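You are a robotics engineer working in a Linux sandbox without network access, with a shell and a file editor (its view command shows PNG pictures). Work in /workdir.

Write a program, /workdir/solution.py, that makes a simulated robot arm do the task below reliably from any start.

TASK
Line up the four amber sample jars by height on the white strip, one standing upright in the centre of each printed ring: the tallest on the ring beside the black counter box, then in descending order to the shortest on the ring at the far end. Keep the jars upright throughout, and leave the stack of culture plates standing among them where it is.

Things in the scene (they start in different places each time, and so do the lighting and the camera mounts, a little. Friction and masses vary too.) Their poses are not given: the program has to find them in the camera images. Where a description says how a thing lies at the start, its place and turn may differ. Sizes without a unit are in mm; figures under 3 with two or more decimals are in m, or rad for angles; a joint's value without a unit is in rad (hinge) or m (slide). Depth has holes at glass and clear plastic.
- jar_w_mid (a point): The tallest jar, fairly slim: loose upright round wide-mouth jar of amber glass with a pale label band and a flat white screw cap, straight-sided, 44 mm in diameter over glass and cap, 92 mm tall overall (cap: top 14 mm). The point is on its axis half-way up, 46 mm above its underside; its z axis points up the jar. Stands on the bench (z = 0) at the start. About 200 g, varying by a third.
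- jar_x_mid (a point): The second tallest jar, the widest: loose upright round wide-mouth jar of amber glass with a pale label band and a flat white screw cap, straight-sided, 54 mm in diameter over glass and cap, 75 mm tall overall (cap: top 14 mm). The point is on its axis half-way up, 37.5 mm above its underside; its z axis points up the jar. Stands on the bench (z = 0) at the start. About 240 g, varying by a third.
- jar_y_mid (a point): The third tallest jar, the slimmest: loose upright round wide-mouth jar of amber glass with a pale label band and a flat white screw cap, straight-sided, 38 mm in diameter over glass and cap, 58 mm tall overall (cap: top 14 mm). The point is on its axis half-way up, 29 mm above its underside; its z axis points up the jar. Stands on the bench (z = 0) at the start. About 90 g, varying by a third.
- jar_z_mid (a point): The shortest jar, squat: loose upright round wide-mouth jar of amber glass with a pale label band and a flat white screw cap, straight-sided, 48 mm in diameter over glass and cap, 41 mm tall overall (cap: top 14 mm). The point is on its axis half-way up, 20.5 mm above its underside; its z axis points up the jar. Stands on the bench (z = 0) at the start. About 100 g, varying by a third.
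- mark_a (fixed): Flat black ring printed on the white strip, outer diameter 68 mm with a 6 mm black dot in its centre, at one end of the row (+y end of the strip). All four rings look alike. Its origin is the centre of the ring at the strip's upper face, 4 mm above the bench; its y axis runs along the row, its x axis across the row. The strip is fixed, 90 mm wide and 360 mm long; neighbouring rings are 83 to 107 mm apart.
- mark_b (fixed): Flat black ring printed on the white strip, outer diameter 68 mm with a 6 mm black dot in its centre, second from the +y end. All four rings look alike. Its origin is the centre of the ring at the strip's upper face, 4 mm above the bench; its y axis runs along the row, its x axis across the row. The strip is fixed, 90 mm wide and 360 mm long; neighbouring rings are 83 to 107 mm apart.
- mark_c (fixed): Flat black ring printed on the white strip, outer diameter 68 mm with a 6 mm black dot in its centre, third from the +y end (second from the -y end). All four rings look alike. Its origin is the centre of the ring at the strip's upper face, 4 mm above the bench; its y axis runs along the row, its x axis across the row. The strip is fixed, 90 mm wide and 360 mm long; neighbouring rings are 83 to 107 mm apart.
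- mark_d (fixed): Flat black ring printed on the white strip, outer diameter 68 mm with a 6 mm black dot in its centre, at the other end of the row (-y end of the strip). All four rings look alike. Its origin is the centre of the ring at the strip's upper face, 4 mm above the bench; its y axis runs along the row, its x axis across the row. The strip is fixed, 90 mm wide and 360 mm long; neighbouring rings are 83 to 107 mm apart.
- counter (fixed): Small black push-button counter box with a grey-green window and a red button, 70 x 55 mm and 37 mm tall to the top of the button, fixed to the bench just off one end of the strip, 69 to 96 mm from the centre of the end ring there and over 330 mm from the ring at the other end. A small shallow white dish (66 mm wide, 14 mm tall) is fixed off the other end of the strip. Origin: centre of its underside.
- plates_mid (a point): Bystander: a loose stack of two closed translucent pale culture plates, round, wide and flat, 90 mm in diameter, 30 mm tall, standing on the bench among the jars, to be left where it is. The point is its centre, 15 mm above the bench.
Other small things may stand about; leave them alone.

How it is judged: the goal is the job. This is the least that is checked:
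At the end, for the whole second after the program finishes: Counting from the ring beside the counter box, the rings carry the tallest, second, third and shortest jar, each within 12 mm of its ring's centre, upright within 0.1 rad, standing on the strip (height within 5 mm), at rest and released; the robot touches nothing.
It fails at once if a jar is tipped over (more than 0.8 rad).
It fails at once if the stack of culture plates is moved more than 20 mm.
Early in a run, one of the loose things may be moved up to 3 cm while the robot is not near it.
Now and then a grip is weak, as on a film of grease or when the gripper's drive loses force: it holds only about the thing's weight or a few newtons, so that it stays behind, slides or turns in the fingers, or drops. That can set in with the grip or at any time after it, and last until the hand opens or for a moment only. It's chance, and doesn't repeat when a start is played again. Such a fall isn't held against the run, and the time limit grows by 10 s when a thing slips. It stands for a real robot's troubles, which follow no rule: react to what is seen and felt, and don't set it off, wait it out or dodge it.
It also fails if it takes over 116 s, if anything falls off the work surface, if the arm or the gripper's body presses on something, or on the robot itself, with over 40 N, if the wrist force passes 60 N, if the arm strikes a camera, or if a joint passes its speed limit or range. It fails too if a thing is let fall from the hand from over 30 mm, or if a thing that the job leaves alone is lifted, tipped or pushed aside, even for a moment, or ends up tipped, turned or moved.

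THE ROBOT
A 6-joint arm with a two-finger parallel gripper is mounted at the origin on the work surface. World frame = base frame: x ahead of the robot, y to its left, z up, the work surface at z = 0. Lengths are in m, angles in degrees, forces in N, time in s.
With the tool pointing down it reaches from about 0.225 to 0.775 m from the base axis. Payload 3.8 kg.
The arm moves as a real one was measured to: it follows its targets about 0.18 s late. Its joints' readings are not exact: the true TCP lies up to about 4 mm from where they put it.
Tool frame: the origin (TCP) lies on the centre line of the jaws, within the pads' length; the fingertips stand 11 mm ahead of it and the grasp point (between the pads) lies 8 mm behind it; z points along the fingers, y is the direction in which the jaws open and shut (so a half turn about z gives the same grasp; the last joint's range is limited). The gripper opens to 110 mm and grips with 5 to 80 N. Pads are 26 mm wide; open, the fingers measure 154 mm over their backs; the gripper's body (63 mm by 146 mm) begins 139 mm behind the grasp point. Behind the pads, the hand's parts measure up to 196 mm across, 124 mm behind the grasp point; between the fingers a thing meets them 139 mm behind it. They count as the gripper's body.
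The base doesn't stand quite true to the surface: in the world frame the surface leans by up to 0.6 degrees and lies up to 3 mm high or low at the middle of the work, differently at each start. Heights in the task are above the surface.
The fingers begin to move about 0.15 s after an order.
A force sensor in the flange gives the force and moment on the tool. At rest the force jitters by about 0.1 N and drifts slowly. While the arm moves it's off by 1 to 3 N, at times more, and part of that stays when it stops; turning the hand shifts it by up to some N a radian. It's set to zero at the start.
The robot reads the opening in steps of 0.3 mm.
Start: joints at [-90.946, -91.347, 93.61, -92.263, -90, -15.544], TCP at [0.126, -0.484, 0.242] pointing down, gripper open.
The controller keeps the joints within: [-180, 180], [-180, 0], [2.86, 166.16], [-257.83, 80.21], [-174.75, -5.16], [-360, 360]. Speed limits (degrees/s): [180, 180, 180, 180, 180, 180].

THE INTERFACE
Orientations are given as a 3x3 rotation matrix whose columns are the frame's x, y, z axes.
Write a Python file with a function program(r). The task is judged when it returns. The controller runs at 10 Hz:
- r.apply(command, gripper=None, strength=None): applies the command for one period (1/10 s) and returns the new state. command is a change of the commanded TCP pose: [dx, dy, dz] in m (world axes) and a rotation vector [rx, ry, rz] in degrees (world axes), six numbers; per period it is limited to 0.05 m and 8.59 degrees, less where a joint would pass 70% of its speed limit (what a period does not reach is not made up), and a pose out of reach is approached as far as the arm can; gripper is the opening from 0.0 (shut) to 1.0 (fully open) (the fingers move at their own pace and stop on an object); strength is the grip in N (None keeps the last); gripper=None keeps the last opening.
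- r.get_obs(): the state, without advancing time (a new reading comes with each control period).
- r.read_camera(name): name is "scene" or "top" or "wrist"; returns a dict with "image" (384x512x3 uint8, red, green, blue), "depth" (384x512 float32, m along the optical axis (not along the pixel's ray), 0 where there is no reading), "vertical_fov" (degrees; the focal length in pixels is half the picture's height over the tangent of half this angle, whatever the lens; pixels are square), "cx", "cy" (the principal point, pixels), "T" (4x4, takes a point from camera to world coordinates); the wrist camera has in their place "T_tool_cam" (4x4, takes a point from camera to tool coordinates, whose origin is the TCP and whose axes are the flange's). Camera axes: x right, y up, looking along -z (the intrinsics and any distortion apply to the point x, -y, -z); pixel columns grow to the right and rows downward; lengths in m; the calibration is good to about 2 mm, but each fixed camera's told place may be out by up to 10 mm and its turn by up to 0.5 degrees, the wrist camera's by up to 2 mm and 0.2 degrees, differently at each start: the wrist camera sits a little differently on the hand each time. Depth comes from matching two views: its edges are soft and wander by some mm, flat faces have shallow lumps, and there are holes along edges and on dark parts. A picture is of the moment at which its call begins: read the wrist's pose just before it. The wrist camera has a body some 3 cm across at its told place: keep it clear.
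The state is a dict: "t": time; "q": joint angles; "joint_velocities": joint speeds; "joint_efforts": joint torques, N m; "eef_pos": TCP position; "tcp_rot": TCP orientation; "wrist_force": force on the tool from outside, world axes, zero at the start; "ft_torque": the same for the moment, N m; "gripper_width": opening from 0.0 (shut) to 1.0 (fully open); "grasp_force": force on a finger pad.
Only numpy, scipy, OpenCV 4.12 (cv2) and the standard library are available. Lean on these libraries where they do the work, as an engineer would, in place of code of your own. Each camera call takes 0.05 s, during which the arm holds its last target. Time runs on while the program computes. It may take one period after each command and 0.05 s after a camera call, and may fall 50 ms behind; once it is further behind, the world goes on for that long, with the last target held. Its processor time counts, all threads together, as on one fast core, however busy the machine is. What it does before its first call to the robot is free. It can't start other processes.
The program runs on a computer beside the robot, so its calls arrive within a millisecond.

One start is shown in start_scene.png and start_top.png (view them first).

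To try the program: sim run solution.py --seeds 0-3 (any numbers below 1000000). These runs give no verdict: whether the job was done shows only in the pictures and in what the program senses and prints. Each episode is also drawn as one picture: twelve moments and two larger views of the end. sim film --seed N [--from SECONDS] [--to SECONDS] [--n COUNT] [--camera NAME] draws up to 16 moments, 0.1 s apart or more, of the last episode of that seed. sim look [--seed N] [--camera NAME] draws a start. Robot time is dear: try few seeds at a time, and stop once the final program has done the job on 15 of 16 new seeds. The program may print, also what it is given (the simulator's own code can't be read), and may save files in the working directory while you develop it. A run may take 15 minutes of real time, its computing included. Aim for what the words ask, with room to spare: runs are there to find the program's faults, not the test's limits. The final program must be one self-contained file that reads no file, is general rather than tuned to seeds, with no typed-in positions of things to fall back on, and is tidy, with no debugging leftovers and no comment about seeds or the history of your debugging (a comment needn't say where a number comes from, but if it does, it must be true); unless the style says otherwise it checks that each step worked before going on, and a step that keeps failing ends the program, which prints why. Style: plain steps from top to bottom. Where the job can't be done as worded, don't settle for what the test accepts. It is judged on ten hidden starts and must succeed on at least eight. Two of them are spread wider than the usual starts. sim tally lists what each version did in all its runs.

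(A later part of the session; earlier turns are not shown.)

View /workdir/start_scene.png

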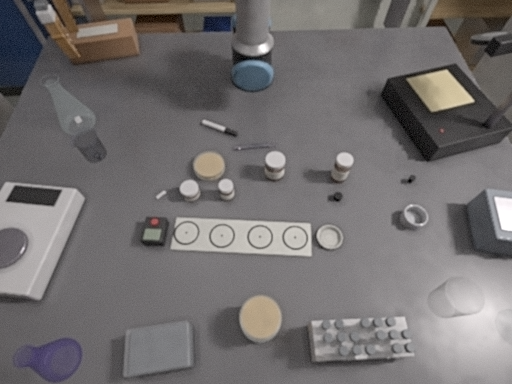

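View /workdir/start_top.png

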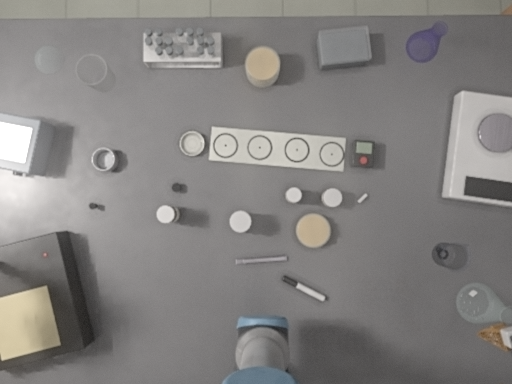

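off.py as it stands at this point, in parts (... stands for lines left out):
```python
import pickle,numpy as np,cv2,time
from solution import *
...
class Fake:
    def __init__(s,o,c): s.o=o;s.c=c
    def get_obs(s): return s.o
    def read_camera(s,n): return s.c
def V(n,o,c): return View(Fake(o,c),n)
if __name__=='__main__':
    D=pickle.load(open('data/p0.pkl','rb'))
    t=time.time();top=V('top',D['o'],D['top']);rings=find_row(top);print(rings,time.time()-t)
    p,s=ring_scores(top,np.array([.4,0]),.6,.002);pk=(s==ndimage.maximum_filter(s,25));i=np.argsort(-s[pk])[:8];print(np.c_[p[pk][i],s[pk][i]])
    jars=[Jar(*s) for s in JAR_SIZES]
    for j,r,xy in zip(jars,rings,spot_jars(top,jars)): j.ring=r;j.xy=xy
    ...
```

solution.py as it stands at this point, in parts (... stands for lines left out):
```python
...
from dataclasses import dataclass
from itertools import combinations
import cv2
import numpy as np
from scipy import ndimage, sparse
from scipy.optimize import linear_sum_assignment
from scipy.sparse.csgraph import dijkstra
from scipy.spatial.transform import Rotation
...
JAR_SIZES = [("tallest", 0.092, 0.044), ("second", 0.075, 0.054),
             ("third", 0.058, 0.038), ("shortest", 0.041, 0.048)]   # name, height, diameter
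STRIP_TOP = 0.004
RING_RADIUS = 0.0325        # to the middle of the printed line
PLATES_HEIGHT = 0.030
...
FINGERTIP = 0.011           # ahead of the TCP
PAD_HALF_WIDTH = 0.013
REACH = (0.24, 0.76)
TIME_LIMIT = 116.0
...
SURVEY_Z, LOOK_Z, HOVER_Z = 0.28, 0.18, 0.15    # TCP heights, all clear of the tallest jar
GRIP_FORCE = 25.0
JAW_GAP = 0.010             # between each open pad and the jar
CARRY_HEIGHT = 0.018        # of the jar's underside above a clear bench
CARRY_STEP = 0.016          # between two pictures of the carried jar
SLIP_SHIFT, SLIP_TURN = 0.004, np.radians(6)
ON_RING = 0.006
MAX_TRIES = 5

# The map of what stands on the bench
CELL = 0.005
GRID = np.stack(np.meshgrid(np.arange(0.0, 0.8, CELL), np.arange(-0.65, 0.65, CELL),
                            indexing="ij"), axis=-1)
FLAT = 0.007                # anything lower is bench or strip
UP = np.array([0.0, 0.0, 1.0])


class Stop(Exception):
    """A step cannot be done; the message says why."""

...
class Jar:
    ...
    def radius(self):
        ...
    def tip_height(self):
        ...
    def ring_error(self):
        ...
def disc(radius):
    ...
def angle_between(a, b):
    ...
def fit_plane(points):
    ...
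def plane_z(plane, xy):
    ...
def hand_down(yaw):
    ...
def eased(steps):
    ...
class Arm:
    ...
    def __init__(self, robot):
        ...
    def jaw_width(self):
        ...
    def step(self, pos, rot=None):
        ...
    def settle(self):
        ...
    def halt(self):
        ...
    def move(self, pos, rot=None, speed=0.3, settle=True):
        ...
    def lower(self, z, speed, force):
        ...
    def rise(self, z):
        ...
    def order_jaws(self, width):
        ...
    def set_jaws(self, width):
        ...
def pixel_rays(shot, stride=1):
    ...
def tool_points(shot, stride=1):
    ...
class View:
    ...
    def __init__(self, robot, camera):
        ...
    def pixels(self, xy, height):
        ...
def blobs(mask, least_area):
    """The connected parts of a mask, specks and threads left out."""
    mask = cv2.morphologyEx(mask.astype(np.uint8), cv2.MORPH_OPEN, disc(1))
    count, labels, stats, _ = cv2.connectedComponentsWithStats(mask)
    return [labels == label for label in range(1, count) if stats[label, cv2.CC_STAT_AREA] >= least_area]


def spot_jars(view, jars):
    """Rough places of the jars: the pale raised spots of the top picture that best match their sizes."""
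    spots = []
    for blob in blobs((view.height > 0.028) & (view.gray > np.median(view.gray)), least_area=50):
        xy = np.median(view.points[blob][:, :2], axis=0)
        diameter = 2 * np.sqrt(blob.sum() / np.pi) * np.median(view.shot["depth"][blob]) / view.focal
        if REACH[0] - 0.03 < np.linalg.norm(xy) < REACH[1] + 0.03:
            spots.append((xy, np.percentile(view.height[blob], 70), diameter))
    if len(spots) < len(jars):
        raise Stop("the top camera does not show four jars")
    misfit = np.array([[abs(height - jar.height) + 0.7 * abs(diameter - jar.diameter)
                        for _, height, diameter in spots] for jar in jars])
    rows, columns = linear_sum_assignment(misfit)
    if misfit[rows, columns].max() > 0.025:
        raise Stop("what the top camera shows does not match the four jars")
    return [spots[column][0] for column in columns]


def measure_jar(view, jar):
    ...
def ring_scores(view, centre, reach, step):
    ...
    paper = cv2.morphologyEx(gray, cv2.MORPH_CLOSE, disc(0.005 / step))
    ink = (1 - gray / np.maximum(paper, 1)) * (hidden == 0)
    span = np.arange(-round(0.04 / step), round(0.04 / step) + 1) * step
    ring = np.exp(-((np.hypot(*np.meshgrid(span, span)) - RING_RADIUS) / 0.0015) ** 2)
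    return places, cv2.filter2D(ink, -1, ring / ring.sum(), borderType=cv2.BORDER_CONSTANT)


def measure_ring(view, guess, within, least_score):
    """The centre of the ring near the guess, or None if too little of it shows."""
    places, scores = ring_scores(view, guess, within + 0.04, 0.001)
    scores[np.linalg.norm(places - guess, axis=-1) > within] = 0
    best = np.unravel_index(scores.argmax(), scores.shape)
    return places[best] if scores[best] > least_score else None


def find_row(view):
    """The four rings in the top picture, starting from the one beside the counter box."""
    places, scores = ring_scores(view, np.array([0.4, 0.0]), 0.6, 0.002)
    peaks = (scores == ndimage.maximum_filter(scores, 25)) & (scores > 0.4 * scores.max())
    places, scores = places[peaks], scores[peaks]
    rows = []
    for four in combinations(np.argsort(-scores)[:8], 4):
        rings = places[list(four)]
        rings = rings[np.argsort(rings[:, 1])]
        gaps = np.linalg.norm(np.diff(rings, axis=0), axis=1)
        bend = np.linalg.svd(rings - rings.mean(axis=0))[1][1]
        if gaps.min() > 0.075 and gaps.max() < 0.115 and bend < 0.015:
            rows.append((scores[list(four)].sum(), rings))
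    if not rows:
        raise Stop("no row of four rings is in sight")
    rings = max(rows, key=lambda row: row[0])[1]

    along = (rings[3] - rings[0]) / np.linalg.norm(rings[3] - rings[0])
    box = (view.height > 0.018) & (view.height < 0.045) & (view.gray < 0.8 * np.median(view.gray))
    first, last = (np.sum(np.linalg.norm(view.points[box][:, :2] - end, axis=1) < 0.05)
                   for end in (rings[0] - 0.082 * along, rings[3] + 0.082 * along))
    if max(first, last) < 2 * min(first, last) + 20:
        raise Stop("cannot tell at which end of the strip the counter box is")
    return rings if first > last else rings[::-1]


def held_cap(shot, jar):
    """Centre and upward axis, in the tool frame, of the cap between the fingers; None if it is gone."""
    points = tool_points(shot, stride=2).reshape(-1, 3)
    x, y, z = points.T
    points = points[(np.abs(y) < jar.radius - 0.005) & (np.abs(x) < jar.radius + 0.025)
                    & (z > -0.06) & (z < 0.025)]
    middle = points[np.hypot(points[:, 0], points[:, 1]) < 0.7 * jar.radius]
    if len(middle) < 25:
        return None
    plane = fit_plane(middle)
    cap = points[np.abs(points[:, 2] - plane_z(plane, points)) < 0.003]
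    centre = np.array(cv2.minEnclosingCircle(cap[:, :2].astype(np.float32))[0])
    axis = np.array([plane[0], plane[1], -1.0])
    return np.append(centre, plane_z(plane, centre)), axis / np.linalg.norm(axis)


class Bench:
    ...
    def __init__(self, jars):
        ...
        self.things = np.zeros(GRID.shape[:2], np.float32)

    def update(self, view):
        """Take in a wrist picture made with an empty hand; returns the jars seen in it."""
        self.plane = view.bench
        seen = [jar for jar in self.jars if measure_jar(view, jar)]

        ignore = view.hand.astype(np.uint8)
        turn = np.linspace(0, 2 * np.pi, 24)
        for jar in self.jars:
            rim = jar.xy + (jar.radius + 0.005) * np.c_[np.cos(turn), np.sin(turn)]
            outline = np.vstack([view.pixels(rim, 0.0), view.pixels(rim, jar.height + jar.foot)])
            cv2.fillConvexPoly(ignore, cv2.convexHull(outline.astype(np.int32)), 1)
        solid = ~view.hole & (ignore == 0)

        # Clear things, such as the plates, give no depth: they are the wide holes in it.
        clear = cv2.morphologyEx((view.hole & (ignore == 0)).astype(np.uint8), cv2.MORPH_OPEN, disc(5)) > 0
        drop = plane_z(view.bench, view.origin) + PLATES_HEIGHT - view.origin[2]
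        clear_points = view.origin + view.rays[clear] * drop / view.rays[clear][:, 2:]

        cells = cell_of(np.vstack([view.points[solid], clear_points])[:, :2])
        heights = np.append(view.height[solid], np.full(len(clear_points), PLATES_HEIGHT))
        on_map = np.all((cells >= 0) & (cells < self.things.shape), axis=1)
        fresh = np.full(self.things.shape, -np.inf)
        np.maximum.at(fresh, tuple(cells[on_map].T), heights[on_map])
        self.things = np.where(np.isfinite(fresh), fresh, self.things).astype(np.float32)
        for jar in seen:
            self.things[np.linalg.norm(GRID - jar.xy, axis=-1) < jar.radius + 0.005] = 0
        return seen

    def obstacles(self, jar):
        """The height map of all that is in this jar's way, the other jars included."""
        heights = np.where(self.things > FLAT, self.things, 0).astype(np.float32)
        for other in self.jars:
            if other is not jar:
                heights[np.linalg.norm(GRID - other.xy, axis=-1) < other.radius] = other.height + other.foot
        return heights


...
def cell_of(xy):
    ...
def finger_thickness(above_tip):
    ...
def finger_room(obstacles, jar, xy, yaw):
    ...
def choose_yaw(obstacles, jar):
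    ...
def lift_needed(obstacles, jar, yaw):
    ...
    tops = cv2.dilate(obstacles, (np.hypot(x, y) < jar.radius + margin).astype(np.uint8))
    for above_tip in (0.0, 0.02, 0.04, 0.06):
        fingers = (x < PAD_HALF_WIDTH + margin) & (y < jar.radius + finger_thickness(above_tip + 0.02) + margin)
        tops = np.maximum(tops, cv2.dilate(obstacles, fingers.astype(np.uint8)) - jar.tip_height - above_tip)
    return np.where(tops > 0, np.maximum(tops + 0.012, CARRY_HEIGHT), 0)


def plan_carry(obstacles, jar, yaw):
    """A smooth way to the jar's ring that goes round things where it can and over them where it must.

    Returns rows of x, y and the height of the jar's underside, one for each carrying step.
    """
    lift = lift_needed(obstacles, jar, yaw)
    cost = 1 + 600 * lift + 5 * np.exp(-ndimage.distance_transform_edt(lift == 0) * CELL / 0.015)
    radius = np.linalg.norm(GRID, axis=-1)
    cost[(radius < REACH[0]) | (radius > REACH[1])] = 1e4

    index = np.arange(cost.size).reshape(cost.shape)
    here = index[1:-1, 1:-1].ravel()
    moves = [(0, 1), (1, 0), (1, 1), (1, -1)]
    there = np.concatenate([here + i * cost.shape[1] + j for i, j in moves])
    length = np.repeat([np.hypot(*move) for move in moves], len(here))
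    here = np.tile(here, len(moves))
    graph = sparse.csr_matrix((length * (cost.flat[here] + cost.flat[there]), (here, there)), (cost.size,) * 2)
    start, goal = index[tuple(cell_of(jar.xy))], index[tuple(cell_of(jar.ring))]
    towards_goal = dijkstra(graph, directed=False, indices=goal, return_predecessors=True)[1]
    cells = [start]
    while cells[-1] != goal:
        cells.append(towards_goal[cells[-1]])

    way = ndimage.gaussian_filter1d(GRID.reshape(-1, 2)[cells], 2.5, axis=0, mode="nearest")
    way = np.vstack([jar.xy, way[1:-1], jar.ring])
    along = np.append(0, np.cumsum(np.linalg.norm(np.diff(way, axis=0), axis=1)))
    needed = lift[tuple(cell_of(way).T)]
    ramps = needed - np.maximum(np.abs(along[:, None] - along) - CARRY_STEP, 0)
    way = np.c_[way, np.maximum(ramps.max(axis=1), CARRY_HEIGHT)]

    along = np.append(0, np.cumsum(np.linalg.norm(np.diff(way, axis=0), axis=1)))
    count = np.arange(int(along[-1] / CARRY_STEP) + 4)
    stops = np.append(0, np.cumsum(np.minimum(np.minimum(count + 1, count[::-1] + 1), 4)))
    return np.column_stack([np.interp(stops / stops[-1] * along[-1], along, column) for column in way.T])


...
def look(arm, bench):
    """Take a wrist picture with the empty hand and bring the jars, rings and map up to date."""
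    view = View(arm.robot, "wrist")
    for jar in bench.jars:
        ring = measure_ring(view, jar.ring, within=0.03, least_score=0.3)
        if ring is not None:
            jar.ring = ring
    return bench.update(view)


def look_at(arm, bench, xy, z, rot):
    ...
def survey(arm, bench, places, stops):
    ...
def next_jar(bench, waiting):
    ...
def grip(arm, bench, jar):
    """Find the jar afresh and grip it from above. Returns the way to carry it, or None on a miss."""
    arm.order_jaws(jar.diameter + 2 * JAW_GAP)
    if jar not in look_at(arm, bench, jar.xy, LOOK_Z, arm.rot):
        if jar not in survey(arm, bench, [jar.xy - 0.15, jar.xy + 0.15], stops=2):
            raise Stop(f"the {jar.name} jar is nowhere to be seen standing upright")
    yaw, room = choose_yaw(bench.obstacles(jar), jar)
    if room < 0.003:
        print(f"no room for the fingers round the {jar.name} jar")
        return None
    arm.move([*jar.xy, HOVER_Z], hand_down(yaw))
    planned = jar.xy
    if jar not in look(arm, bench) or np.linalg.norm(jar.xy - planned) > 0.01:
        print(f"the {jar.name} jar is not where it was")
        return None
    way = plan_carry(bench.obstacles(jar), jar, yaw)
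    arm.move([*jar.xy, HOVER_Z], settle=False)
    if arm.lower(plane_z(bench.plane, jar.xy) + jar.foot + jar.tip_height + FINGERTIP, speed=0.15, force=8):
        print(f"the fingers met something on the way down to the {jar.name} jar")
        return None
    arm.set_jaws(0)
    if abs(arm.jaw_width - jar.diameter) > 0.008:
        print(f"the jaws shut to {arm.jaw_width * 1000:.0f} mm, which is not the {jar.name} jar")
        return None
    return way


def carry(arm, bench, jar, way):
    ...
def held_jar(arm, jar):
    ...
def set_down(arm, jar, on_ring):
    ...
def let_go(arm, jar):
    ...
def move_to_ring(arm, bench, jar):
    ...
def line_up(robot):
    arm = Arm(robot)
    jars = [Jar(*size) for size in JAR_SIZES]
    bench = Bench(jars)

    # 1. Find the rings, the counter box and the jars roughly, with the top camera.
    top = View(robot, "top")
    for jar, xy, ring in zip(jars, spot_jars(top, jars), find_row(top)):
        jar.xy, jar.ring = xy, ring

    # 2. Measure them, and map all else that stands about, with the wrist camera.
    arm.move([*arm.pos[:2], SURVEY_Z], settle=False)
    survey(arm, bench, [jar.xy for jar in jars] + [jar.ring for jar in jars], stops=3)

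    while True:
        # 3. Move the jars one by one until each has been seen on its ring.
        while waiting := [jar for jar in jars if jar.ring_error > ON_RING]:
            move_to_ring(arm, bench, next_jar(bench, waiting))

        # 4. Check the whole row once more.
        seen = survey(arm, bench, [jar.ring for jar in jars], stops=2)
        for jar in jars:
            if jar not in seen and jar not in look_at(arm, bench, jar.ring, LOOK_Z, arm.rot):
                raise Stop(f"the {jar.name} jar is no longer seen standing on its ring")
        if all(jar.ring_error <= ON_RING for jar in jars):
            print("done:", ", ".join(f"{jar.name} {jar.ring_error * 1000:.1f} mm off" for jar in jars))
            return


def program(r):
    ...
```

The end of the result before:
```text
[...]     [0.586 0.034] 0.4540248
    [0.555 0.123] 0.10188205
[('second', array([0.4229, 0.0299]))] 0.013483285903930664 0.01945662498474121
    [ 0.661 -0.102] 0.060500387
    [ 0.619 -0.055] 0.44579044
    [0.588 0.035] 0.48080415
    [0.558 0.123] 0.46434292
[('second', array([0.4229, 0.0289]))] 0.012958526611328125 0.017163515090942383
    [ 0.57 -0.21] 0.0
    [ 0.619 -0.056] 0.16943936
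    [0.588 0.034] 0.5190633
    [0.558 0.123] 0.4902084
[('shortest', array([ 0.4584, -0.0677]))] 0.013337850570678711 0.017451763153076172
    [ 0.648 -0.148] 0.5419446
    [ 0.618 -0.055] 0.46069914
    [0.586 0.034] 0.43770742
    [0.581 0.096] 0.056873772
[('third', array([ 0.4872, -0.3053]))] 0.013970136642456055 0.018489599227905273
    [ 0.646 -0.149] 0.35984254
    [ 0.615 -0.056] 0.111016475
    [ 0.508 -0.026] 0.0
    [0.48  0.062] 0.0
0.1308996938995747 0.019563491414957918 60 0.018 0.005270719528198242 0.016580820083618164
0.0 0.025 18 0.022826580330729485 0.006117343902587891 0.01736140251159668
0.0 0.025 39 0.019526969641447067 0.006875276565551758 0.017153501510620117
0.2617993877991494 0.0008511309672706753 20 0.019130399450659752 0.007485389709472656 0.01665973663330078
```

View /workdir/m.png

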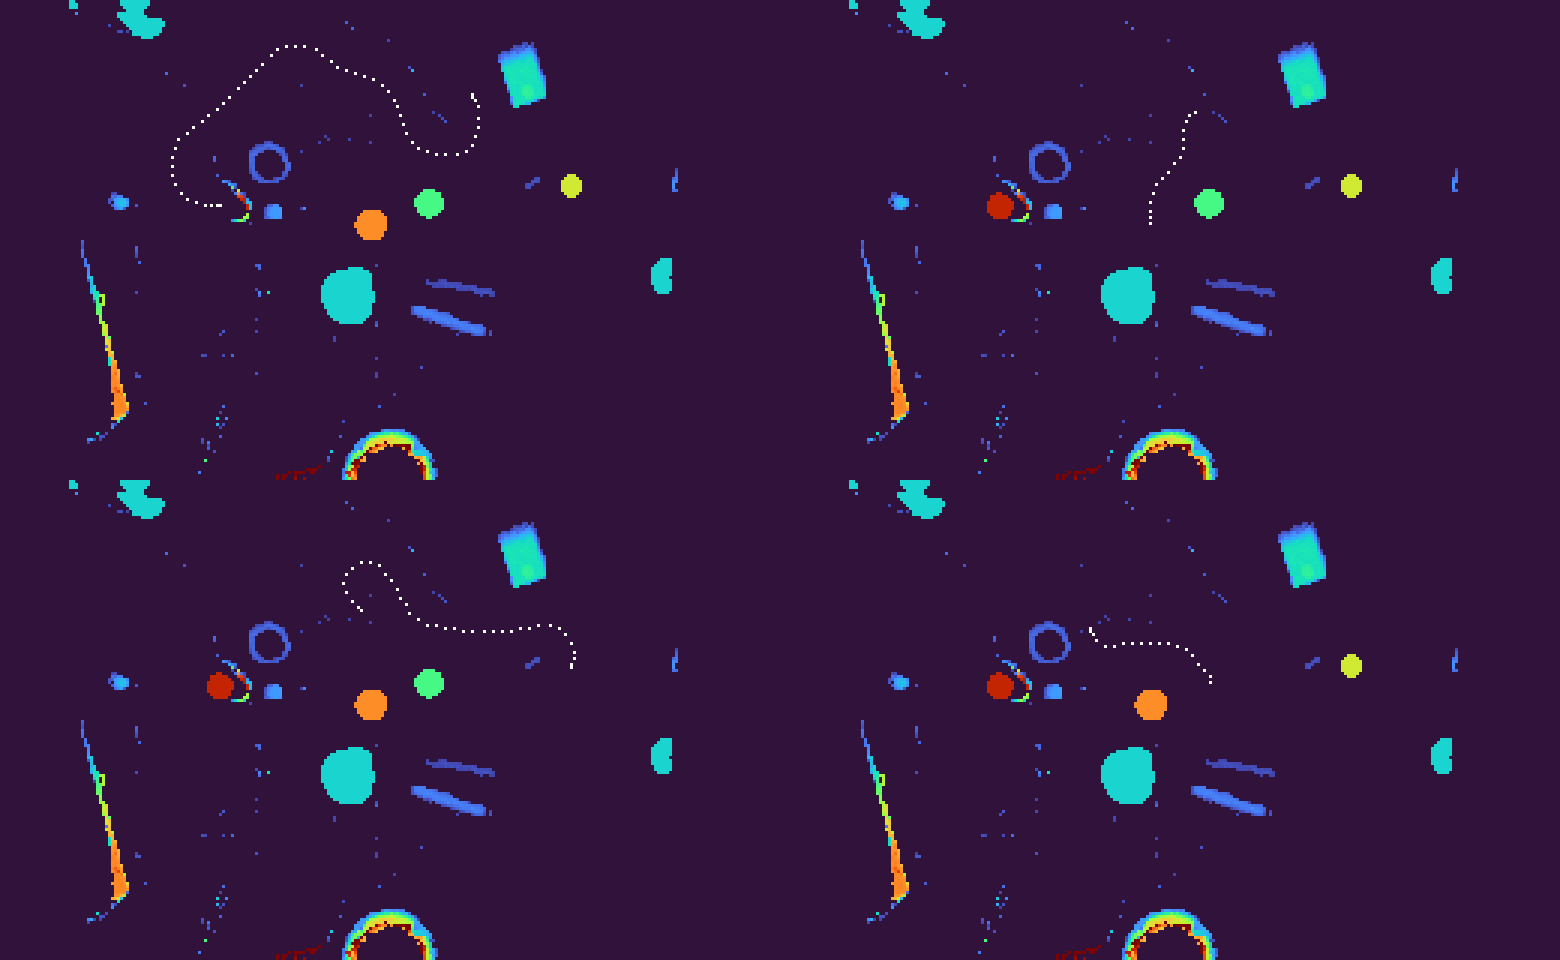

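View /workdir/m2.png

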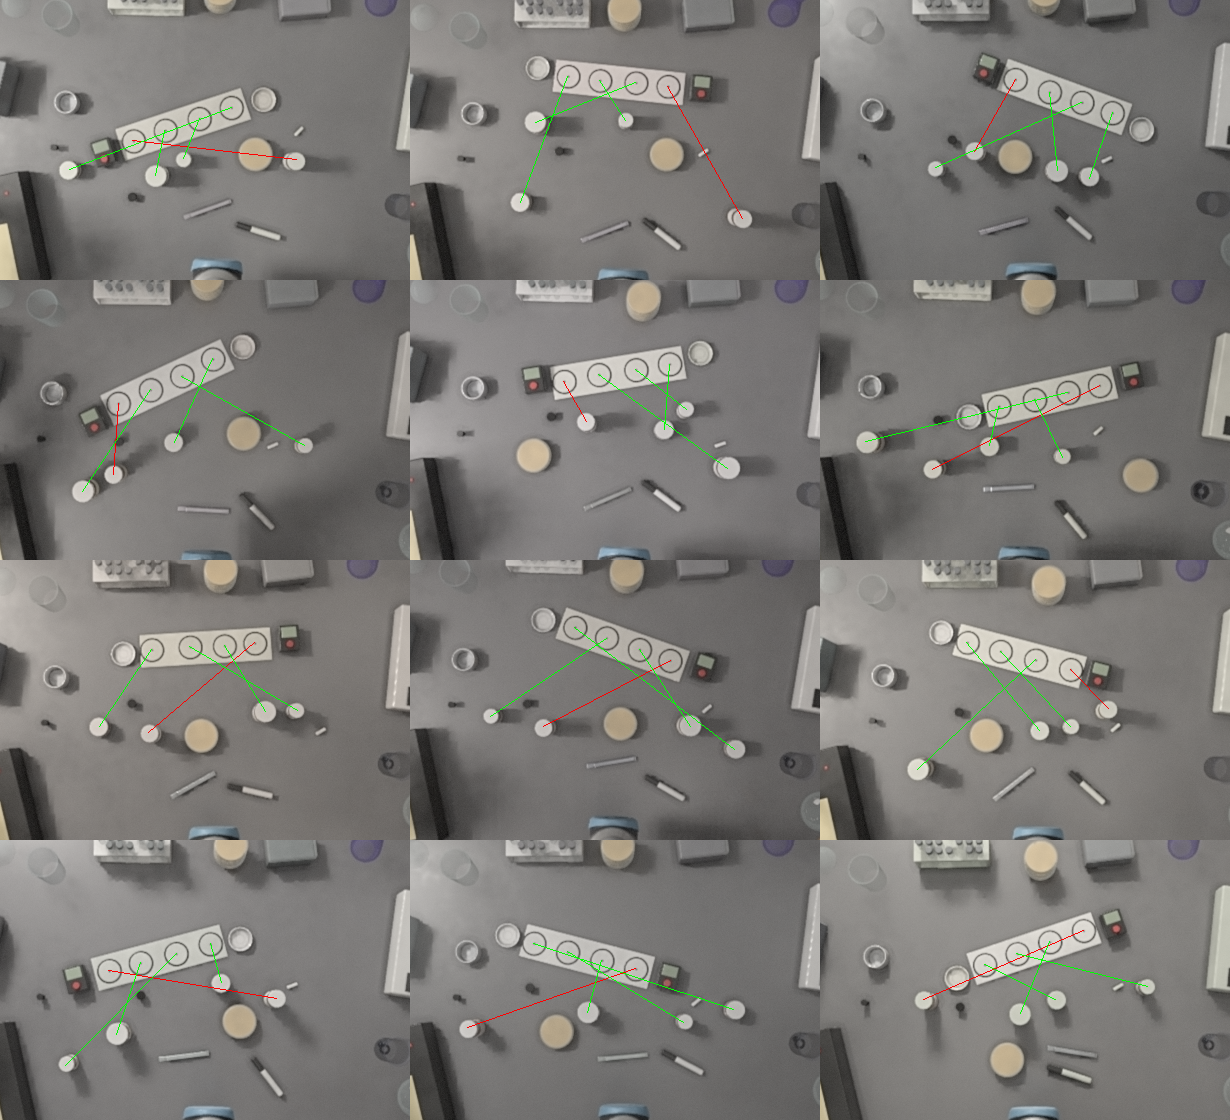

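```bash
cd /workdir; cat > t2.py <<'E'
from off import *
import glob
for f in sorted(glob.glob('tops/*')):
    D=pickle.load(open(f,'rb'));view=V('top',D['o'],D['top']);print(f,np.median(view.gray))
    for blob in blobs((view.height > 0.028) & (view.gray > np.median(view.gray)), least_area=50):
        xy = np.median(view.points[blob][:, :2], axis=0)
        d = 2 * np.sqrt(blob.sum() / np.pi) * np.median(view.shot["depth"][blob]) / view.focal
        if .21<np.linalg.norm(xy)<.79 and d<.08: print('  ',xy,np.percentile(view.height[blob], [30,70]),round(d,4),np.median(view.shot['image'][blob],0))
E
python3 t2.py
```

```text
tops/t00.pkl 106.0
   [0.6707 0.1607] [0.0313 0.0342] 0.0311 [145. 152. 135.]
   [ 0.5329 -0.0162] [0.0768 0.0897] 0.0413 [192. 188. 184.]
   [0.4485 0.2012] [0.0337 0.037 ] 0.043 [197. 193. 189.]
   [0.4208 0.2835] [0.0655 0.0716] 0.0534 [201. 197. 192.]
   [ 0.3287 -0.2833] [0.048  0.0581] 0.0383 [178. 174. 170.]
   [0.2118 0.0205] [0.2028 0.2175] 0.0367 [123. 142. 154.]
   [ 0.2185 -0.4529] [0.3527 0.371 ] 0.0334 [147.5 142.5 138.5]
   [ 0.2143 -0.4601] [0.3879 0.3912] 0.0199 [124. 124. 124.]
tops/t01.pkl 124.0
   [0.4662 0.3024] [0.0316 0.0344] 0.0351 [170. 178. 159.]
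   [0.437  0.0814] [0.0418 0.0532] 0.0351 [211. 210. 200.]
   [ 0.4404 -0.2041] [0.079  0.0893] 0.0409 [201. 199. 189.]
   [0.4014 0.381 ] [0.0354 0.0404] 0.0408 [226. 224. 214.]
   [0.3918 0.1507] [0.0601 0.071 ] 0.0523 [215. 213. 203.]
   [0.3571 0.5912] [0.0697 0.0734] 0.0714 [134. 132. 129.]
   [ 0.2099 -0.457 ] [0.3559 0.3731] 0.0303 [181.5 176.  165. ]
tops/t02.pkl 120.0
   [ 0.67   -0.2067] [0.0316 0.0355] 0.0346 [147. 153. 136.]
   [0.552  0.2323] [0.0682 0.0768] 0.05 [215. 211. 204.]
   [ 0.5611 -0.0015] [0.0428 0.055 ] 0.0369 [206.5 202.  196. ]
   [0.3432 0.2714] [0.0361 0.0405] 0.0423 [217. 212. 206.]
   [ 0.3095 -0.296 ] [0.0813 0.0897] 0.042 [192. 188. 182.]
   [ 0.2005 -0.4535] [0.3487 0.3624] 0.0316 [173.5 165.5 158. ]
tops/t03.pkl 110.0
   [0.4685 0.136 ] [0.0802 0.0903] 0.0374 [194. 193. 189.]
   [0.4283 0.2374] [0.049 0.057] 0.0365 [196. 195. 191.]
   [ 0.4152 -0.0728] [0.0659 0.074 ] 0.0501 [182. 181. 177.]
   [ 0.3947 -0.1583] [0.0346 0.038 ] 0.037 [183. 181. 178.]
   [ 0.2064 -0.4532] [0.358  0.3715] 0.0308 [154. 151. 145.]
tops/t04.pkl 107.0
   [0.5169 0.3031] [0.0347 0.0376] 0.0373 [144. 150. 134.]
   [0.4522 0.0774] [0.0367 0.0408] 0.0421 [194. 189. 184.]
   [ 0.448 -0.256] [0.0458 0.0556] 0.0366 [186. 182. 176.]
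   [0.3704 0.2255] [0.0826 0.0912] 0.0447 [204. 200. 194.]
   [0.326  0.3054] [0.0633 0.075 ] 0.0559 [209. 204. 198.]
tops/t05.pkl 126.0
   [0.6221 0.2508] [0.0319 0.035 ] 0.0361 [166. 174. 157.]
   [ 0.5342 -0.1555] [0.0494 0.0568] 0.0367 [202.5 199.  196. ]
   [0.4924 0.0973] [0.0787 0.0895] 0.0401 [216. 212. 210.]
   [ 0.4842 -0.1012] [0.0355 0.0394] 0.0389 [205.  201.5 199. ]
   [ 0.3889 -0.2594] [0.0674 0.0754] 0.0514 [200. 196. 194.]
   [0.35   0.6219] [0.0726 0.0763] 0.0454 [139. 136. 135.]
   [ 0.2078 -0.4575] [0.3518 0.3626] 0.023 [168. 162. 158.]
tops/t06.pkl 108.0
   [ 0.6454 -0.2817] [0.0311 0.0338] 0.0346 [131. 138. 122.]
   [0.4393 0.3934] [0.0628 0.0724] 0.0524 [197. 194. 183.]
   [0.436  0.0843] [0.0371 0.0426] 0.0367 [194. 192. 180.]
   [ 0.4115 -0.1025] [0.0434 0.0545] 0.0346 [189. 187. 176.]
   [0.376  0.2223] [0.0834 0.0918] 0.0447 [201. 199. 187.]
   [0.2854 0.6104] [0.0716 0.0747] 0.0435 [115. 113. 109.]
   [ 0.21   -0.4544] [0.3536 0.366 ] 0.0277 [141. 137. 130.]
tops/t07.pkl 123.0
   [ 0.6977 -0.2163] [0.0308 0.0338] 0.0338 [151. 157. 138.]
   [ 0.4825 -0.1409] [0.0649 0.0753] 0.0535 [199. 192. 185.]
   [ 0.485  -0.2255] [0.0445 0.0564] 0.0365 [197. 190. 183.]
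   [0.4563 0.292 ] [0.0359 0.0404] 0.041 [213. 206. 198.]
   [0.4365 0.1573] [0.0763 0.0877] 0.0406 [205. 198. 191.]
   [0.2099 0.0168] [0.1925 0.2113] 0.0338 [134. 154. 165.]
   [ 0.2186 -0.4503] [0.3478 0.3622] 0.0296 [179. 172. 163.]
tops/t08.pkl 110.0
   [ 0.5953 -0.2388] [0.0329 0.0365] 0.0361 [131. 137. 123.]
   [0.4317 0.3268] [0.0465 0.0532] 0.0343 [204. 200. 196.]
   [0.41   0.1817] [0.081  0.0887] 0.0384 [196. 193. 189.]
   [ 0.4205 -0.1944] [0.0667 0.0747] 0.0512 [183. 179. 176.]
   [0.3573 0.6066] [0.0716 0.0775] 0.0611 [123. 120. 118.]
   [ 0.3597 -0.3194] [0.035  0.0386] 0.0447 [177. 173. 170.]
   [ 0.2091 -0.4572] [0.3564 0.3671] 0.0312 [154.  148.5 144. ]
tops/t09.pkl 128.0
   [ 0.583  -0.1794] [0.0309 0.0342] 0.0318 [153.  160.  140.5]
   [ 0.472  -0.1872] [0.0749 0.0878] 0.0414 [204. 202. 190.]
   [ 0.4276 -0.0924] [0.0487 0.059 ] 0.036 [209. 207. 196.]
   [ 0.418  -0.0138] [0.036  0.0395] 0.0427 [212. 209. 198.]
   [0.3208 0.3006] [0.065  0.0729] 0.052 [220. 217. 205.]
   [ 0.2014 -0.4543] [0.3581 0.3702] 0.0276 [186.5 180.5 170. ]
tops/t10.pkl 124.0
   [0.5285 0.3532] [0.0291 0.0306] 0.024 [166. 174. 157.]
   [ 0.4998 -0.0339] [0.0363 0.0399] 0.0429 [205. 203. 198.]
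   [ 0.4586 -0.167 ] [0.0774 0.0936] 0.044 [205. 202. 197.]
   [0.3676 0.2333] [0.069  0.0756] 0.0533 [209. 206. 201.]
   [0.2863 0.3638] [0.045  0.0522] 0.035 [207. 204. 199.]
   [ 0.2105 -0.4486] [0.3487 0.3659] 0.0318 [164.  159.  152.5]
tops/t11.pkl 114.0
   [ 0.4273 -0.2916] [0.0347 0.0375] 0.0435 [182. 180. 177.]
   [0.4267 0.09  ] [0.0623 0.073 ] 0.0527 [192. 189. 186.]
   [ 0.3974 -0.1555] [0.0422 0.0535] 0.0318 [188. 186. 183.]
   [0.3925 0.3925] [0.0754 0.0901] 0.0458 [202. 199. 196.]
   [0.2105 0.0112] [0.2034 0.2159] 0.0377 [117. 137. 150.]
   [ 0.216  -0.4454] [0.3593 0.372 ] 0.029 [161. 156. 150.]
tops/t99.pkl 128.0
   [ 0.6663 -0.214 ] [0.0302 0.0326] 0.0295 [161. 169. 150.]
   [ 0.4774 -0.2947] [0.0469 0.0543] 0.0371 [200. 201. 189.]
   [0.4538 0.281 ] [0.0792 0.0897] 0.0385 [206.  207.5 195. ]
   [ 0.451  -0.0567] [0.0362 0.041 ] 0.0429 [201. 202. 190.]
   [0.4158 0.0358] [0.0661 0.0739] 0.0493 [202. 203. 191.]
   [ 0.2074 -0.4434] [0.3454 0.3699] 0.033 [162. 148. 144.]
```

```bash
cd /workdir; python3 - <<'E'
s=open('solution.py').read()
def R(a,b):
    global s
    assert s.count(a)==1,a
    s=s.replace(a,b)
R('def spot_jars(view, jars):','def spot_jars(view, jars, counter):')
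R('if REACH[0] - 0.03 < np.linalg.norm(xy) < REACH[1] + 0.03:','if REACH[0] - 0.03 < np.linalg.norm(xy) < REACH[1] and np.linalg.norm(xy - counter) > 0.045:')
R('"""The four rings in the top picture, starting from the one beside the counter box."""','"""The counter box in the top picture, and the four rings, starting from the one beside it."""')
a=s.index('    box = (view.height');b=s.index('def held_cap')
s=s[:a]+'''    box = (view.height > 0.018) & (view.height < 0.045) & (view.gray < np.median(view.gray))
    box = view.points[box][:, :2]
    first, last = (box[np.linalg.norm(box - end, axis=1) < 0.055]
                   for end in (rings[0] - 0.082 * along, rings[3] + 0.082 * along))
    if len(last) > len(first):
        first, last, rings = last, first, rings[::-1]
    if len(first) < 2 * len(last) + 20:
        raise Stop("cannot tell at which end of the strip the counter box is")
    return (first.min(axis=0) + first.max(axis=0)) / 2, rings


'''+s[b:]
R('''    for jar, xy, ring in zip(jars, spot_jars(top, jars), find_row(top)):''','''    counter, rings = find_row(top)
    for jar, xy, ring in zip(jars, spot_jars(top, jars, counter), rings):''')
R('''        ignore = view.hand.astype(np.uint8)
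''','''        ignore = cv2.dilate(view.hand.astype(np.uint8), disc(6))
''')
R('''        solid = ~view.hole & (ignore == 0)
''','''        smooth = cv2.medianBlur(np.nan_to_num(view.height).astype(np.float32), 5)
        solid = np.abs(view.height - smooth) < 0.005
        solid &= ignore == 0
''')
R('np.append(view.height[solid], np.full','np.append(smooth[solid], np.full')
R('''        heights = np.where(self.things > FLAT, self.things, 0).astype(np.float32)
''','''        strip = np.min([np.linalg.norm(GRID - each.ring, axis=-1) for each in self.jars], axis=0) < 0.075
        heights = np.where(self.things > FLAT + STRIP_TOP * strip, self.things, 0).astype(np.float32)
''')
R('FLAT = 0.007                # anything lower is bench or strip','FLAT = 0.006                # anything lower is taken for the surface itself')
open('solution.py','w').write(s)
s=open('off.py').read()
s=s.replace("rings=find_row(top)","cn,rings=find_row(top)").replace("spot_jars(top,jars)","spot_jars(top,jars,cn)")
open('off.py','w').write(s)
E
cat > t2.py <<'E'
from off import *
import glob
for f in sorted(glob.glob('tops/*')):
    D=pickle.load(open(f,'rb'));view=V('top',D['o'],D['top']);c,r=find_row(view);jars=[Jar(*s) for s in JAR_SIZES]
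    print(c,np.linalg.norm(c-r[0]).round(3),spot_jars(view,jars,c)[3])
E
python3 t2.py
cat > ev.py <<'E'
import sys
from off import *
D=pickle.load(open(sys.argv[1],'rb'));ims=[];caps=[]
for n,t,i,x in D['ev']:
    if n=='held_cap':
        caps.append(np.full(6,np.nan) if x is None else np.r_[x[0]*1000,np.degrees(x[1][:2]),t]);continue
    if caps:
        c=np.array(caps);print('  caps',len(c),'first',c[0].round(1),'last',c[-1].round(1),'maxdev',np.nanmax(abs(c-c[0]),0)[:5].round(1));caps=[]
    if n=='plan_carry':
        ob,w,y,name=x;print(t,'plan',name,np.degrees(y).round(),len(w),w[:,2].max().round(3))
        im=cv2.applyColorMap(np.clip(ob*2500,0,255).astype('uint8'),cv2.COLORMAP_TURBO)
        for c in cell_of(w[:,:2]): im[tuple(c)]=255
        ims.append(cv2.resize(im[::-1,::-1][:130,20:240],None,fx=3,fy=3,interpolation=0))
    elif n=='measure_ring':
        if len(sys.argv)>2: print(round(t,2),n,x)
    else: print(round(t,2),i,n,x)
if len(ims)%2: ims.append(ims[0]*0)
cv2.imwrite('m.png',np.vstack([np.hstack(ims[i:i+2]) for i in range(0,len(ims),2)]))
E
cat solution.py dbg_tail.py > dbg.py; sim run dbg.py --seeds 5; python3 ev.py data/r1.pkl 1
```

```text
[0.6571 0.1598] 0.078 [0.4485 0.2012]
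[0.4539 0.2974] 0.081 [0.4014 0.381 ]
[ 0.6545 -0.2098] 0.09 [0.3432 0.2714]
[0.7004 0.1085] 0.086 [ 0.3947 -0.1583]
[0.5049 0.2984] 0.081 [0.4522 0.0774]
[0.6091 0.2487] 0.079 [ 0.4842 -0.1012]
[ 0.6354 -0.2749] 0.075 [0.436  0.0843]
[ 0.6829 -0.2202] 0.092 [0.4563 0.292 ]
[ 0.5785 -0.2364] 0.091 [ 0.3597 -0.3194]
[ 0.5685 -0.174 ] 0.076 [ 0.418  -0.0138]
[0.5109 0.3542] 0.088 [ 0.4998 -0.0339]
[ 0.5189 -0.1249] 0.092 [ 0.4273 -0.2916]
[ 0.6537 -0.2155] 0.077 [ 0.451  -0.0567]
seed 5: stopped at 64.03 s: the program stopped with an error, or used up its computing time (64.03 s, 0.33 s of it while the program computed)
  peaks (forces smoothed over 0.04 s; joint_speed as a share of its limit): {'wrist_N': 7.73, 'joint_speed': 0.26}
  printed:
    Traceback (most recent call last):
      File "/workdir/dbg.py", line 672, in program
        pickle.dump(dict(shots=REC.shots,log=REC.log,ev=EV),open(n,'wb'))
        ~~~~~~~~~~~^^^^^^^^^^^^^^^^^^^^^^^^^^^^^^^^^^^^^^^^^^^^^^^^^^^^^^
    OSError: [Errno 27] File too large
    19 s: the second jar is 1.0 mm from its ring's centre
    32 s: the shortest jar is 1.7 mm from its ring's centre
    45 s: the tallest jar is 2.4 mm from its ring's centre
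    61 s: the third jar is 0.9 mm from its ring's centre
    done: tallest 1.1 mm off, second 2.3 mm off, third 4.0 mm off, shortest 3.3 mm off
    data/r1.pkl
seed 5 drawn, picture: /workdir/pics/film_14_5.png
1 run
Traceback (most recent call last):
  File "/workdir/ev.py", line 3, in <module>
    D=pickle.load(open(sys.argv[1],'rb'));ims=[];caps=[]
_pickle.UnpicklingError: pickle data was truncated
```

```bash
cd /workdir; ls -la data; python3 - <<'E'
s=open('dbg_tail.py').read()
s=s.replace("dict(shots=REC.shots,","dict(shots={i:REC.shots[i] for i in sorted({0}|{e[2] for e in EV if e[0] in('look','grip','set_down')})[:36]},")
open('dbg_tail.py','w').write(s)
E
cat solution.py dbg_tail.py > dbg.py; sim run dbg.py --seeds 3; python3 ev.py data/r2.pkl 1
```

View /workdir/pics/film_14_5.png

View /workdir/m.png

```text
total 85804
drwxr-xr-x 2 agent agent     4096 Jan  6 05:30 .
drwxr-xr-x 5 agent agent     4096 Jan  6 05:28 ..
-rw-r--r-- 1 agent agent 20746057 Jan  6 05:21 p0.pkl
-rw-r--r-- 1 agent agent 67108864 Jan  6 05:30 r1.pkl
seed 3: ran (67.25 s, 0.45 s of it while the program computed)
  peaks (forces smoothed over 0.04 s; joint_speed as a share of its limit): {'wrist_N': 7.49, 'joint_speed': 0.27}
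  printed:
    19 s: the third jar is 1.9 mm from its ring's centre
    30 s: the second jar is 2.3 mm from its ring's centre
    48 s: the shortest jar is 1.4 mm from its ring's centre
    63 s: the tallest jar is 0.9 mm from its ring's centre
    done: tallest 0.6 mm off, second 2.8 mm off, third 0.9 mm off, shortest 2.7 mm off
    data/r2.pkl
seed 3 drawn, picture: /workdir/pics/film_15_3.png
1 run
3.5 measure_ring (array([0.484, 0.222]), None)
3.5 measure_ring (array([0.514, 0.136]), array([0.512, 0.143]))
3.5 measure_ring (array([0.548, 0.044]), array([0.548, 0.052]))
3.5 measure_ring (array([ 0.58 , -0.042]), array([ 0.58 , -0.033]))
3.5 1 look [('tallest', array([ 0.4399, -0.1942]), np.float64(0.0)), ('second', array([0.3916, 0.1529]), np.float64(0.0))]
5.25 measure_ring (array([0.484, 0.222]), array([0.483, 0.229]))
5.25 measure_ring (array([0.512, 0.143]), array([0.514, 0.144]))
5.25 measure_ring (array([0.548, 0.052]), array([0.549, 0.053]))
5.25 measure_ring (array([ 0.58 , -0.033]), array([ 0.582, -0.032]))
5.25 2 look [('second', array([0.3933, 0.158 ]), np.float64(0.0)), ('third', array([0.4386, 0.0896]), np.float64(0.0)), ('shortest', array([0.3997, 0.3913]), np.float64(0.0))]
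7.0 measure_ring (array([0.483, 0.229]), array([0.485, 0.23 ]))
7.0 measure_ring (array([0.514, 0.144]), array([0.517, 0.143]))
7.0 measure_ring (array([0.549, 0.053]), None)
7.0 measure_ring (array([ 0.582, -0.032]), None)
7.0 3 look [('shortest', array([0.4026, 0.3925]), np.float64(0.0))]
9.03 measure_ring (array([0.485, 0.23 ]), None)
9.03 measure_ring (array([0.517, 0.143]), array([0.514, 0.144]))
9.03 measure_ring (array([0.549, 0.053]), array([0.549, 0.053]))
9.03 measure_ring (array([ 0.582, -0.032]), array([ 0.582, -0.033]))
9.03 4 look [('second', array([0.3927, 0.1571]), np.float64(0.0)), ('third', array([0.4364, 0.09  ]), np.float64(0.0))]
10.07 measure_ring (array([0.485, 0.23 ]), None)
10.07 measure_ring (array([0.514, 0.144]), None)
10.07 measure_ring (array([0.549, 0.053]), array([0.548, 0.053]))
10.07 measure_ring (array([ 0.582, -0.033]), array([ 0.581, -0.033]))
10.07 5 look [('third', array([0.4362, 0.0891]), np.float64(0.0))]
10.125 plan third 0.0 12 0.018
12.32 5 grip ('third', array([0.4362, 0.0891]), 0.03529257918552037)
  caps 18 first [ -0.9   0.6 -27.8  -0.6  -0.   12.4] last [ -1.2   0.9 -27.8   0.1  -0.7  15.1] maxdev [7.8 4.4 0.2 1.6 1.1]
15.12 measure_ring (array([0.548, 0.053]), array([0.548, 0.053]))
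16.93 23 set_down ('third', array([0.548, 0.053]))
18.77 measure_ring (array([0.485, 0.23 ]), array([0.482, 0.228]))
18.77 measure_ring (array([0.514, 0.144]), array([0.513, 0.142]))
18.77 measure_ring (array([0.548, 0.053]), array([0.548, 0.053]))
18.77 measure_ring (array([ 0.581, -0.033]), array([ 0.581, -0.034]))
18.77 24 look [('third', array([0.5488, 0.0548]), np.float64(0.0033))]
20.68 measure_ring (array([0.482, 0.228]), array([0.482, 0.23 ]))
20.68 measure_ring (array([0.513, 0.142]), array([0.514, 0.145]))
20.68 measure_ring (array([0.548, 0.053]), array([0.55 , 0.054]))
20.68 measure_ring (array([ 0.581, -0.034]), None)
20.68 25 look [('second', array([0.3927, 0.1584]), np.float64(0.0)), ('third', array([0.549 , 0.0565]), np.float64(0.0032)), ('shortest', array([0.3999, 0.3915]), np.float64(0.0))]
21.73 measure_ring (array([0.482, 0.23 ]), None)
21.73 measure_ring (array([0.514, 0.145]), array([0.514, 0.144]))
21.73 measure_ring (array([0.55 , 0.054]), array([0.55 , 0.054]))
21.73 measure_ring (array([ 0.581, -0.034]), array([ 0.581, -0.032]))
21.73 26 look [('second', array([0.3917, 0.1575]), np.float64(0.0)), ('third', array([0.5487, 0.0566]), np.float64(0.0033))]
21.7833 plan second 0.0 12 0.018
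23.88 26 grip ('second', array([0.3917, 0.1575]), 0.051334660633484165)
  caps 18 first [ -0.6  -0.4 -27.8  -0.2  -0.4  23.9] last [ -0.9  -0.4 -27.7  -0.2  -0.6  26.7] maxdev [0.5 2.3 0.1 0.5 0.5]
26.68 measure_ring (array([0.514, 0.144]), array([0.514, 0.144]))
28.58 44 set_down ('second', array([0.514, 0.144]))
30.33 measure_ring (array([0.482, 0.23 ]), array([0.482, 0.228]))
30.33 measure_ring (array([0.514, 0.144]), None)
30.33 measure_ring (array([0.55 , 0.054]), array([0.549, 0.052]))
30.33 measure_ring (array([ 0.581, -0.032]), array([ 0.582, -0.033]))
30.33 45 look [('second', array([0.516 , 0.1453]), np.float64(0.0032)), ('third', array([0.5491, 0.0548]), np.float64(0.0032))]
32.73 measure_ring (array([0.482, 0.228]), None)
32.73 measure_ring (array([0.514, 0.144]), None)
32.73 measure_ring (array([0.549, 0.052]), None)
32.73 measure_ring (array([ 0.582, -0.033]), None)
32.73 46 look [('shortest', array([0.4012, 0.3939]), np.float64(0.0))]
33.78 measure_ring (array([0.482, 0.228]), array([0.484, 0.23 ]))
33.78 measure_ring (array([0.514, 0.144]), None)
33.78 measure_ring (array([0.549, 0.052]), None)
33.78 measure_ring (array([ 0.582, -0.033]), None)
33.78 47 look [('shortest', array([0.4012, 0.3931]), np.float64(0.0))]
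33.8333 plan shortest 0.0 50 0.018
36.13 47 grip ('shortest', array([0.4012, 0.3931]), 0.04520950226244344)
  caps 56 first [ -1.2   0.6 -17.   -0.   -1.2  36.2] last [ -0.6   1.7 -17.   -0.4  -0.7  44.6] maxdev [14.   5.   0.2  1.3  1.3]
44.63 measure_ring (array([ 0.582, -0.033]), array([ 0.581, -0.034]))
46.53 103 set_down ('shortest', array([ 0.581, -0.034]))
48.38 measure_ring (array([0.484, 0.23 ]), None)
48.38 measure_ring (array([0.514, 0.144]), None)
48.38 measure_ring (array([0.549, 0.052]), array([0.547, 0.052]))
48.38 measure_ring (array([ 0.581, -0.034]), array([ 0.58 , -0.034]))
48.38 104 look [('tallest', array([ 0.4199, -0.197 ]), np.float64(0.0)), ('third', array([0.548 , 0.0551]), np.float64(0.0031)), ('shortest', array([ 0.5803, -0.0327]), np.float64(0.0036))]
49.93 measure_ring (array([0.484, 0.23 ]), None)
49.93 measure_ring (array([0.514, 0.144]), None)
49.93 measure_ring (array([0.547, 0.052]), None)
49.93 measure_ring (array([ 0.58 , -0.034]), None)
49.93 105 look [('tallest', array([ 0.4194, -0.1966]), np.float64(0.0))]
50.88 measure_ring (array([0.484, 0.23 ]), None)
50.88 measure_ring (array([0.514, 0.144]), None)
50.88 measure_ring (array([0.547, 0.052]), None)
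50.88 measure_ring (array([ 0.58 , -0.034]), None)
50.88 106 look [('tallest', array([ 0.4183, -0.1972]), np.float64(0.0))]
50.8833 plan tallest 0.0 38 0.018
52.83 106 grip ('tallest', array([ 0.4183, -0.1972]), 0.04141773755656109)
  caps 44 first [  0.5   1.7 -27.7   0.3  -0.3  52.9] last [  0.3   1.5 -27.7   0.2  -0.1  59.5] maxdev [1.2 1.2 0.1 0.7 0.7]
59.53 measure_ring (array([0.484, 0.23 ]), array([0.483, 0.23 ]))
61.53 150 set_down ('tallest', array([0.483, 0.23 ]))
63.18 measure_ring (array([0.483, 0.23 ]), array([0.483, 0.23 ]))
63.18 measure_ring (array([0.514, 0.144]), None)
63.18 measure_ring (array([0.547, 0.052]), array([0.55 , 0.052]))
63.18 measure_ring (array([ 0.58 , -0.034]), None)
63.18 151 look [('tallest', array([0.4824, 0.2306]), np.float64(0.0031)), ('second', array([0.5163, 0.1454]), np.float64(0.0032)), ('third', array([0.5489, 0.0546]), np.float64(0.0033))]
64.53 measure_ring (array([0.483, 0.23 ]), None)
64.53 measure_ring (array([0.514, 0.144]), None)
64.53 measure_ring (array([0.55 , 0.052]), array([0.55 , 0.052]))
64.53 measure_ring (array([ 0.58 , -0.034]), None)
64.53 152 look [('tallest', array([0.4845, 0.2296]), np.float64(0.003)), ('second', array([0.5173, 0.1456]), np.float64(0.0032)), ('third', array([0.5506, 0.0551]), np.float64(0.0031))]
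65.88 measure_ring (array([0.483, 0.23 ]), None)
65.88 measure_ring (array([0.514, 0.144]), None)
65.88 measure_ring (array([0.55 , 0.052]), array([0.549, 0.054]))
65.88 measure_ring (array([ 0.58 , -0.034]), None)
65.88 153 look [('tallest', array([0.4824, 0.2302]), np.float64(0.0027)), ('second', array([0.5168, 0.1441]), np.float64(0.0032)), ('third', array([0.5487, 0.0548]), np.float64(0.0033)), ('shortest', array([ 0.5818, -0.0319]), np.float64(0.0035))]
```

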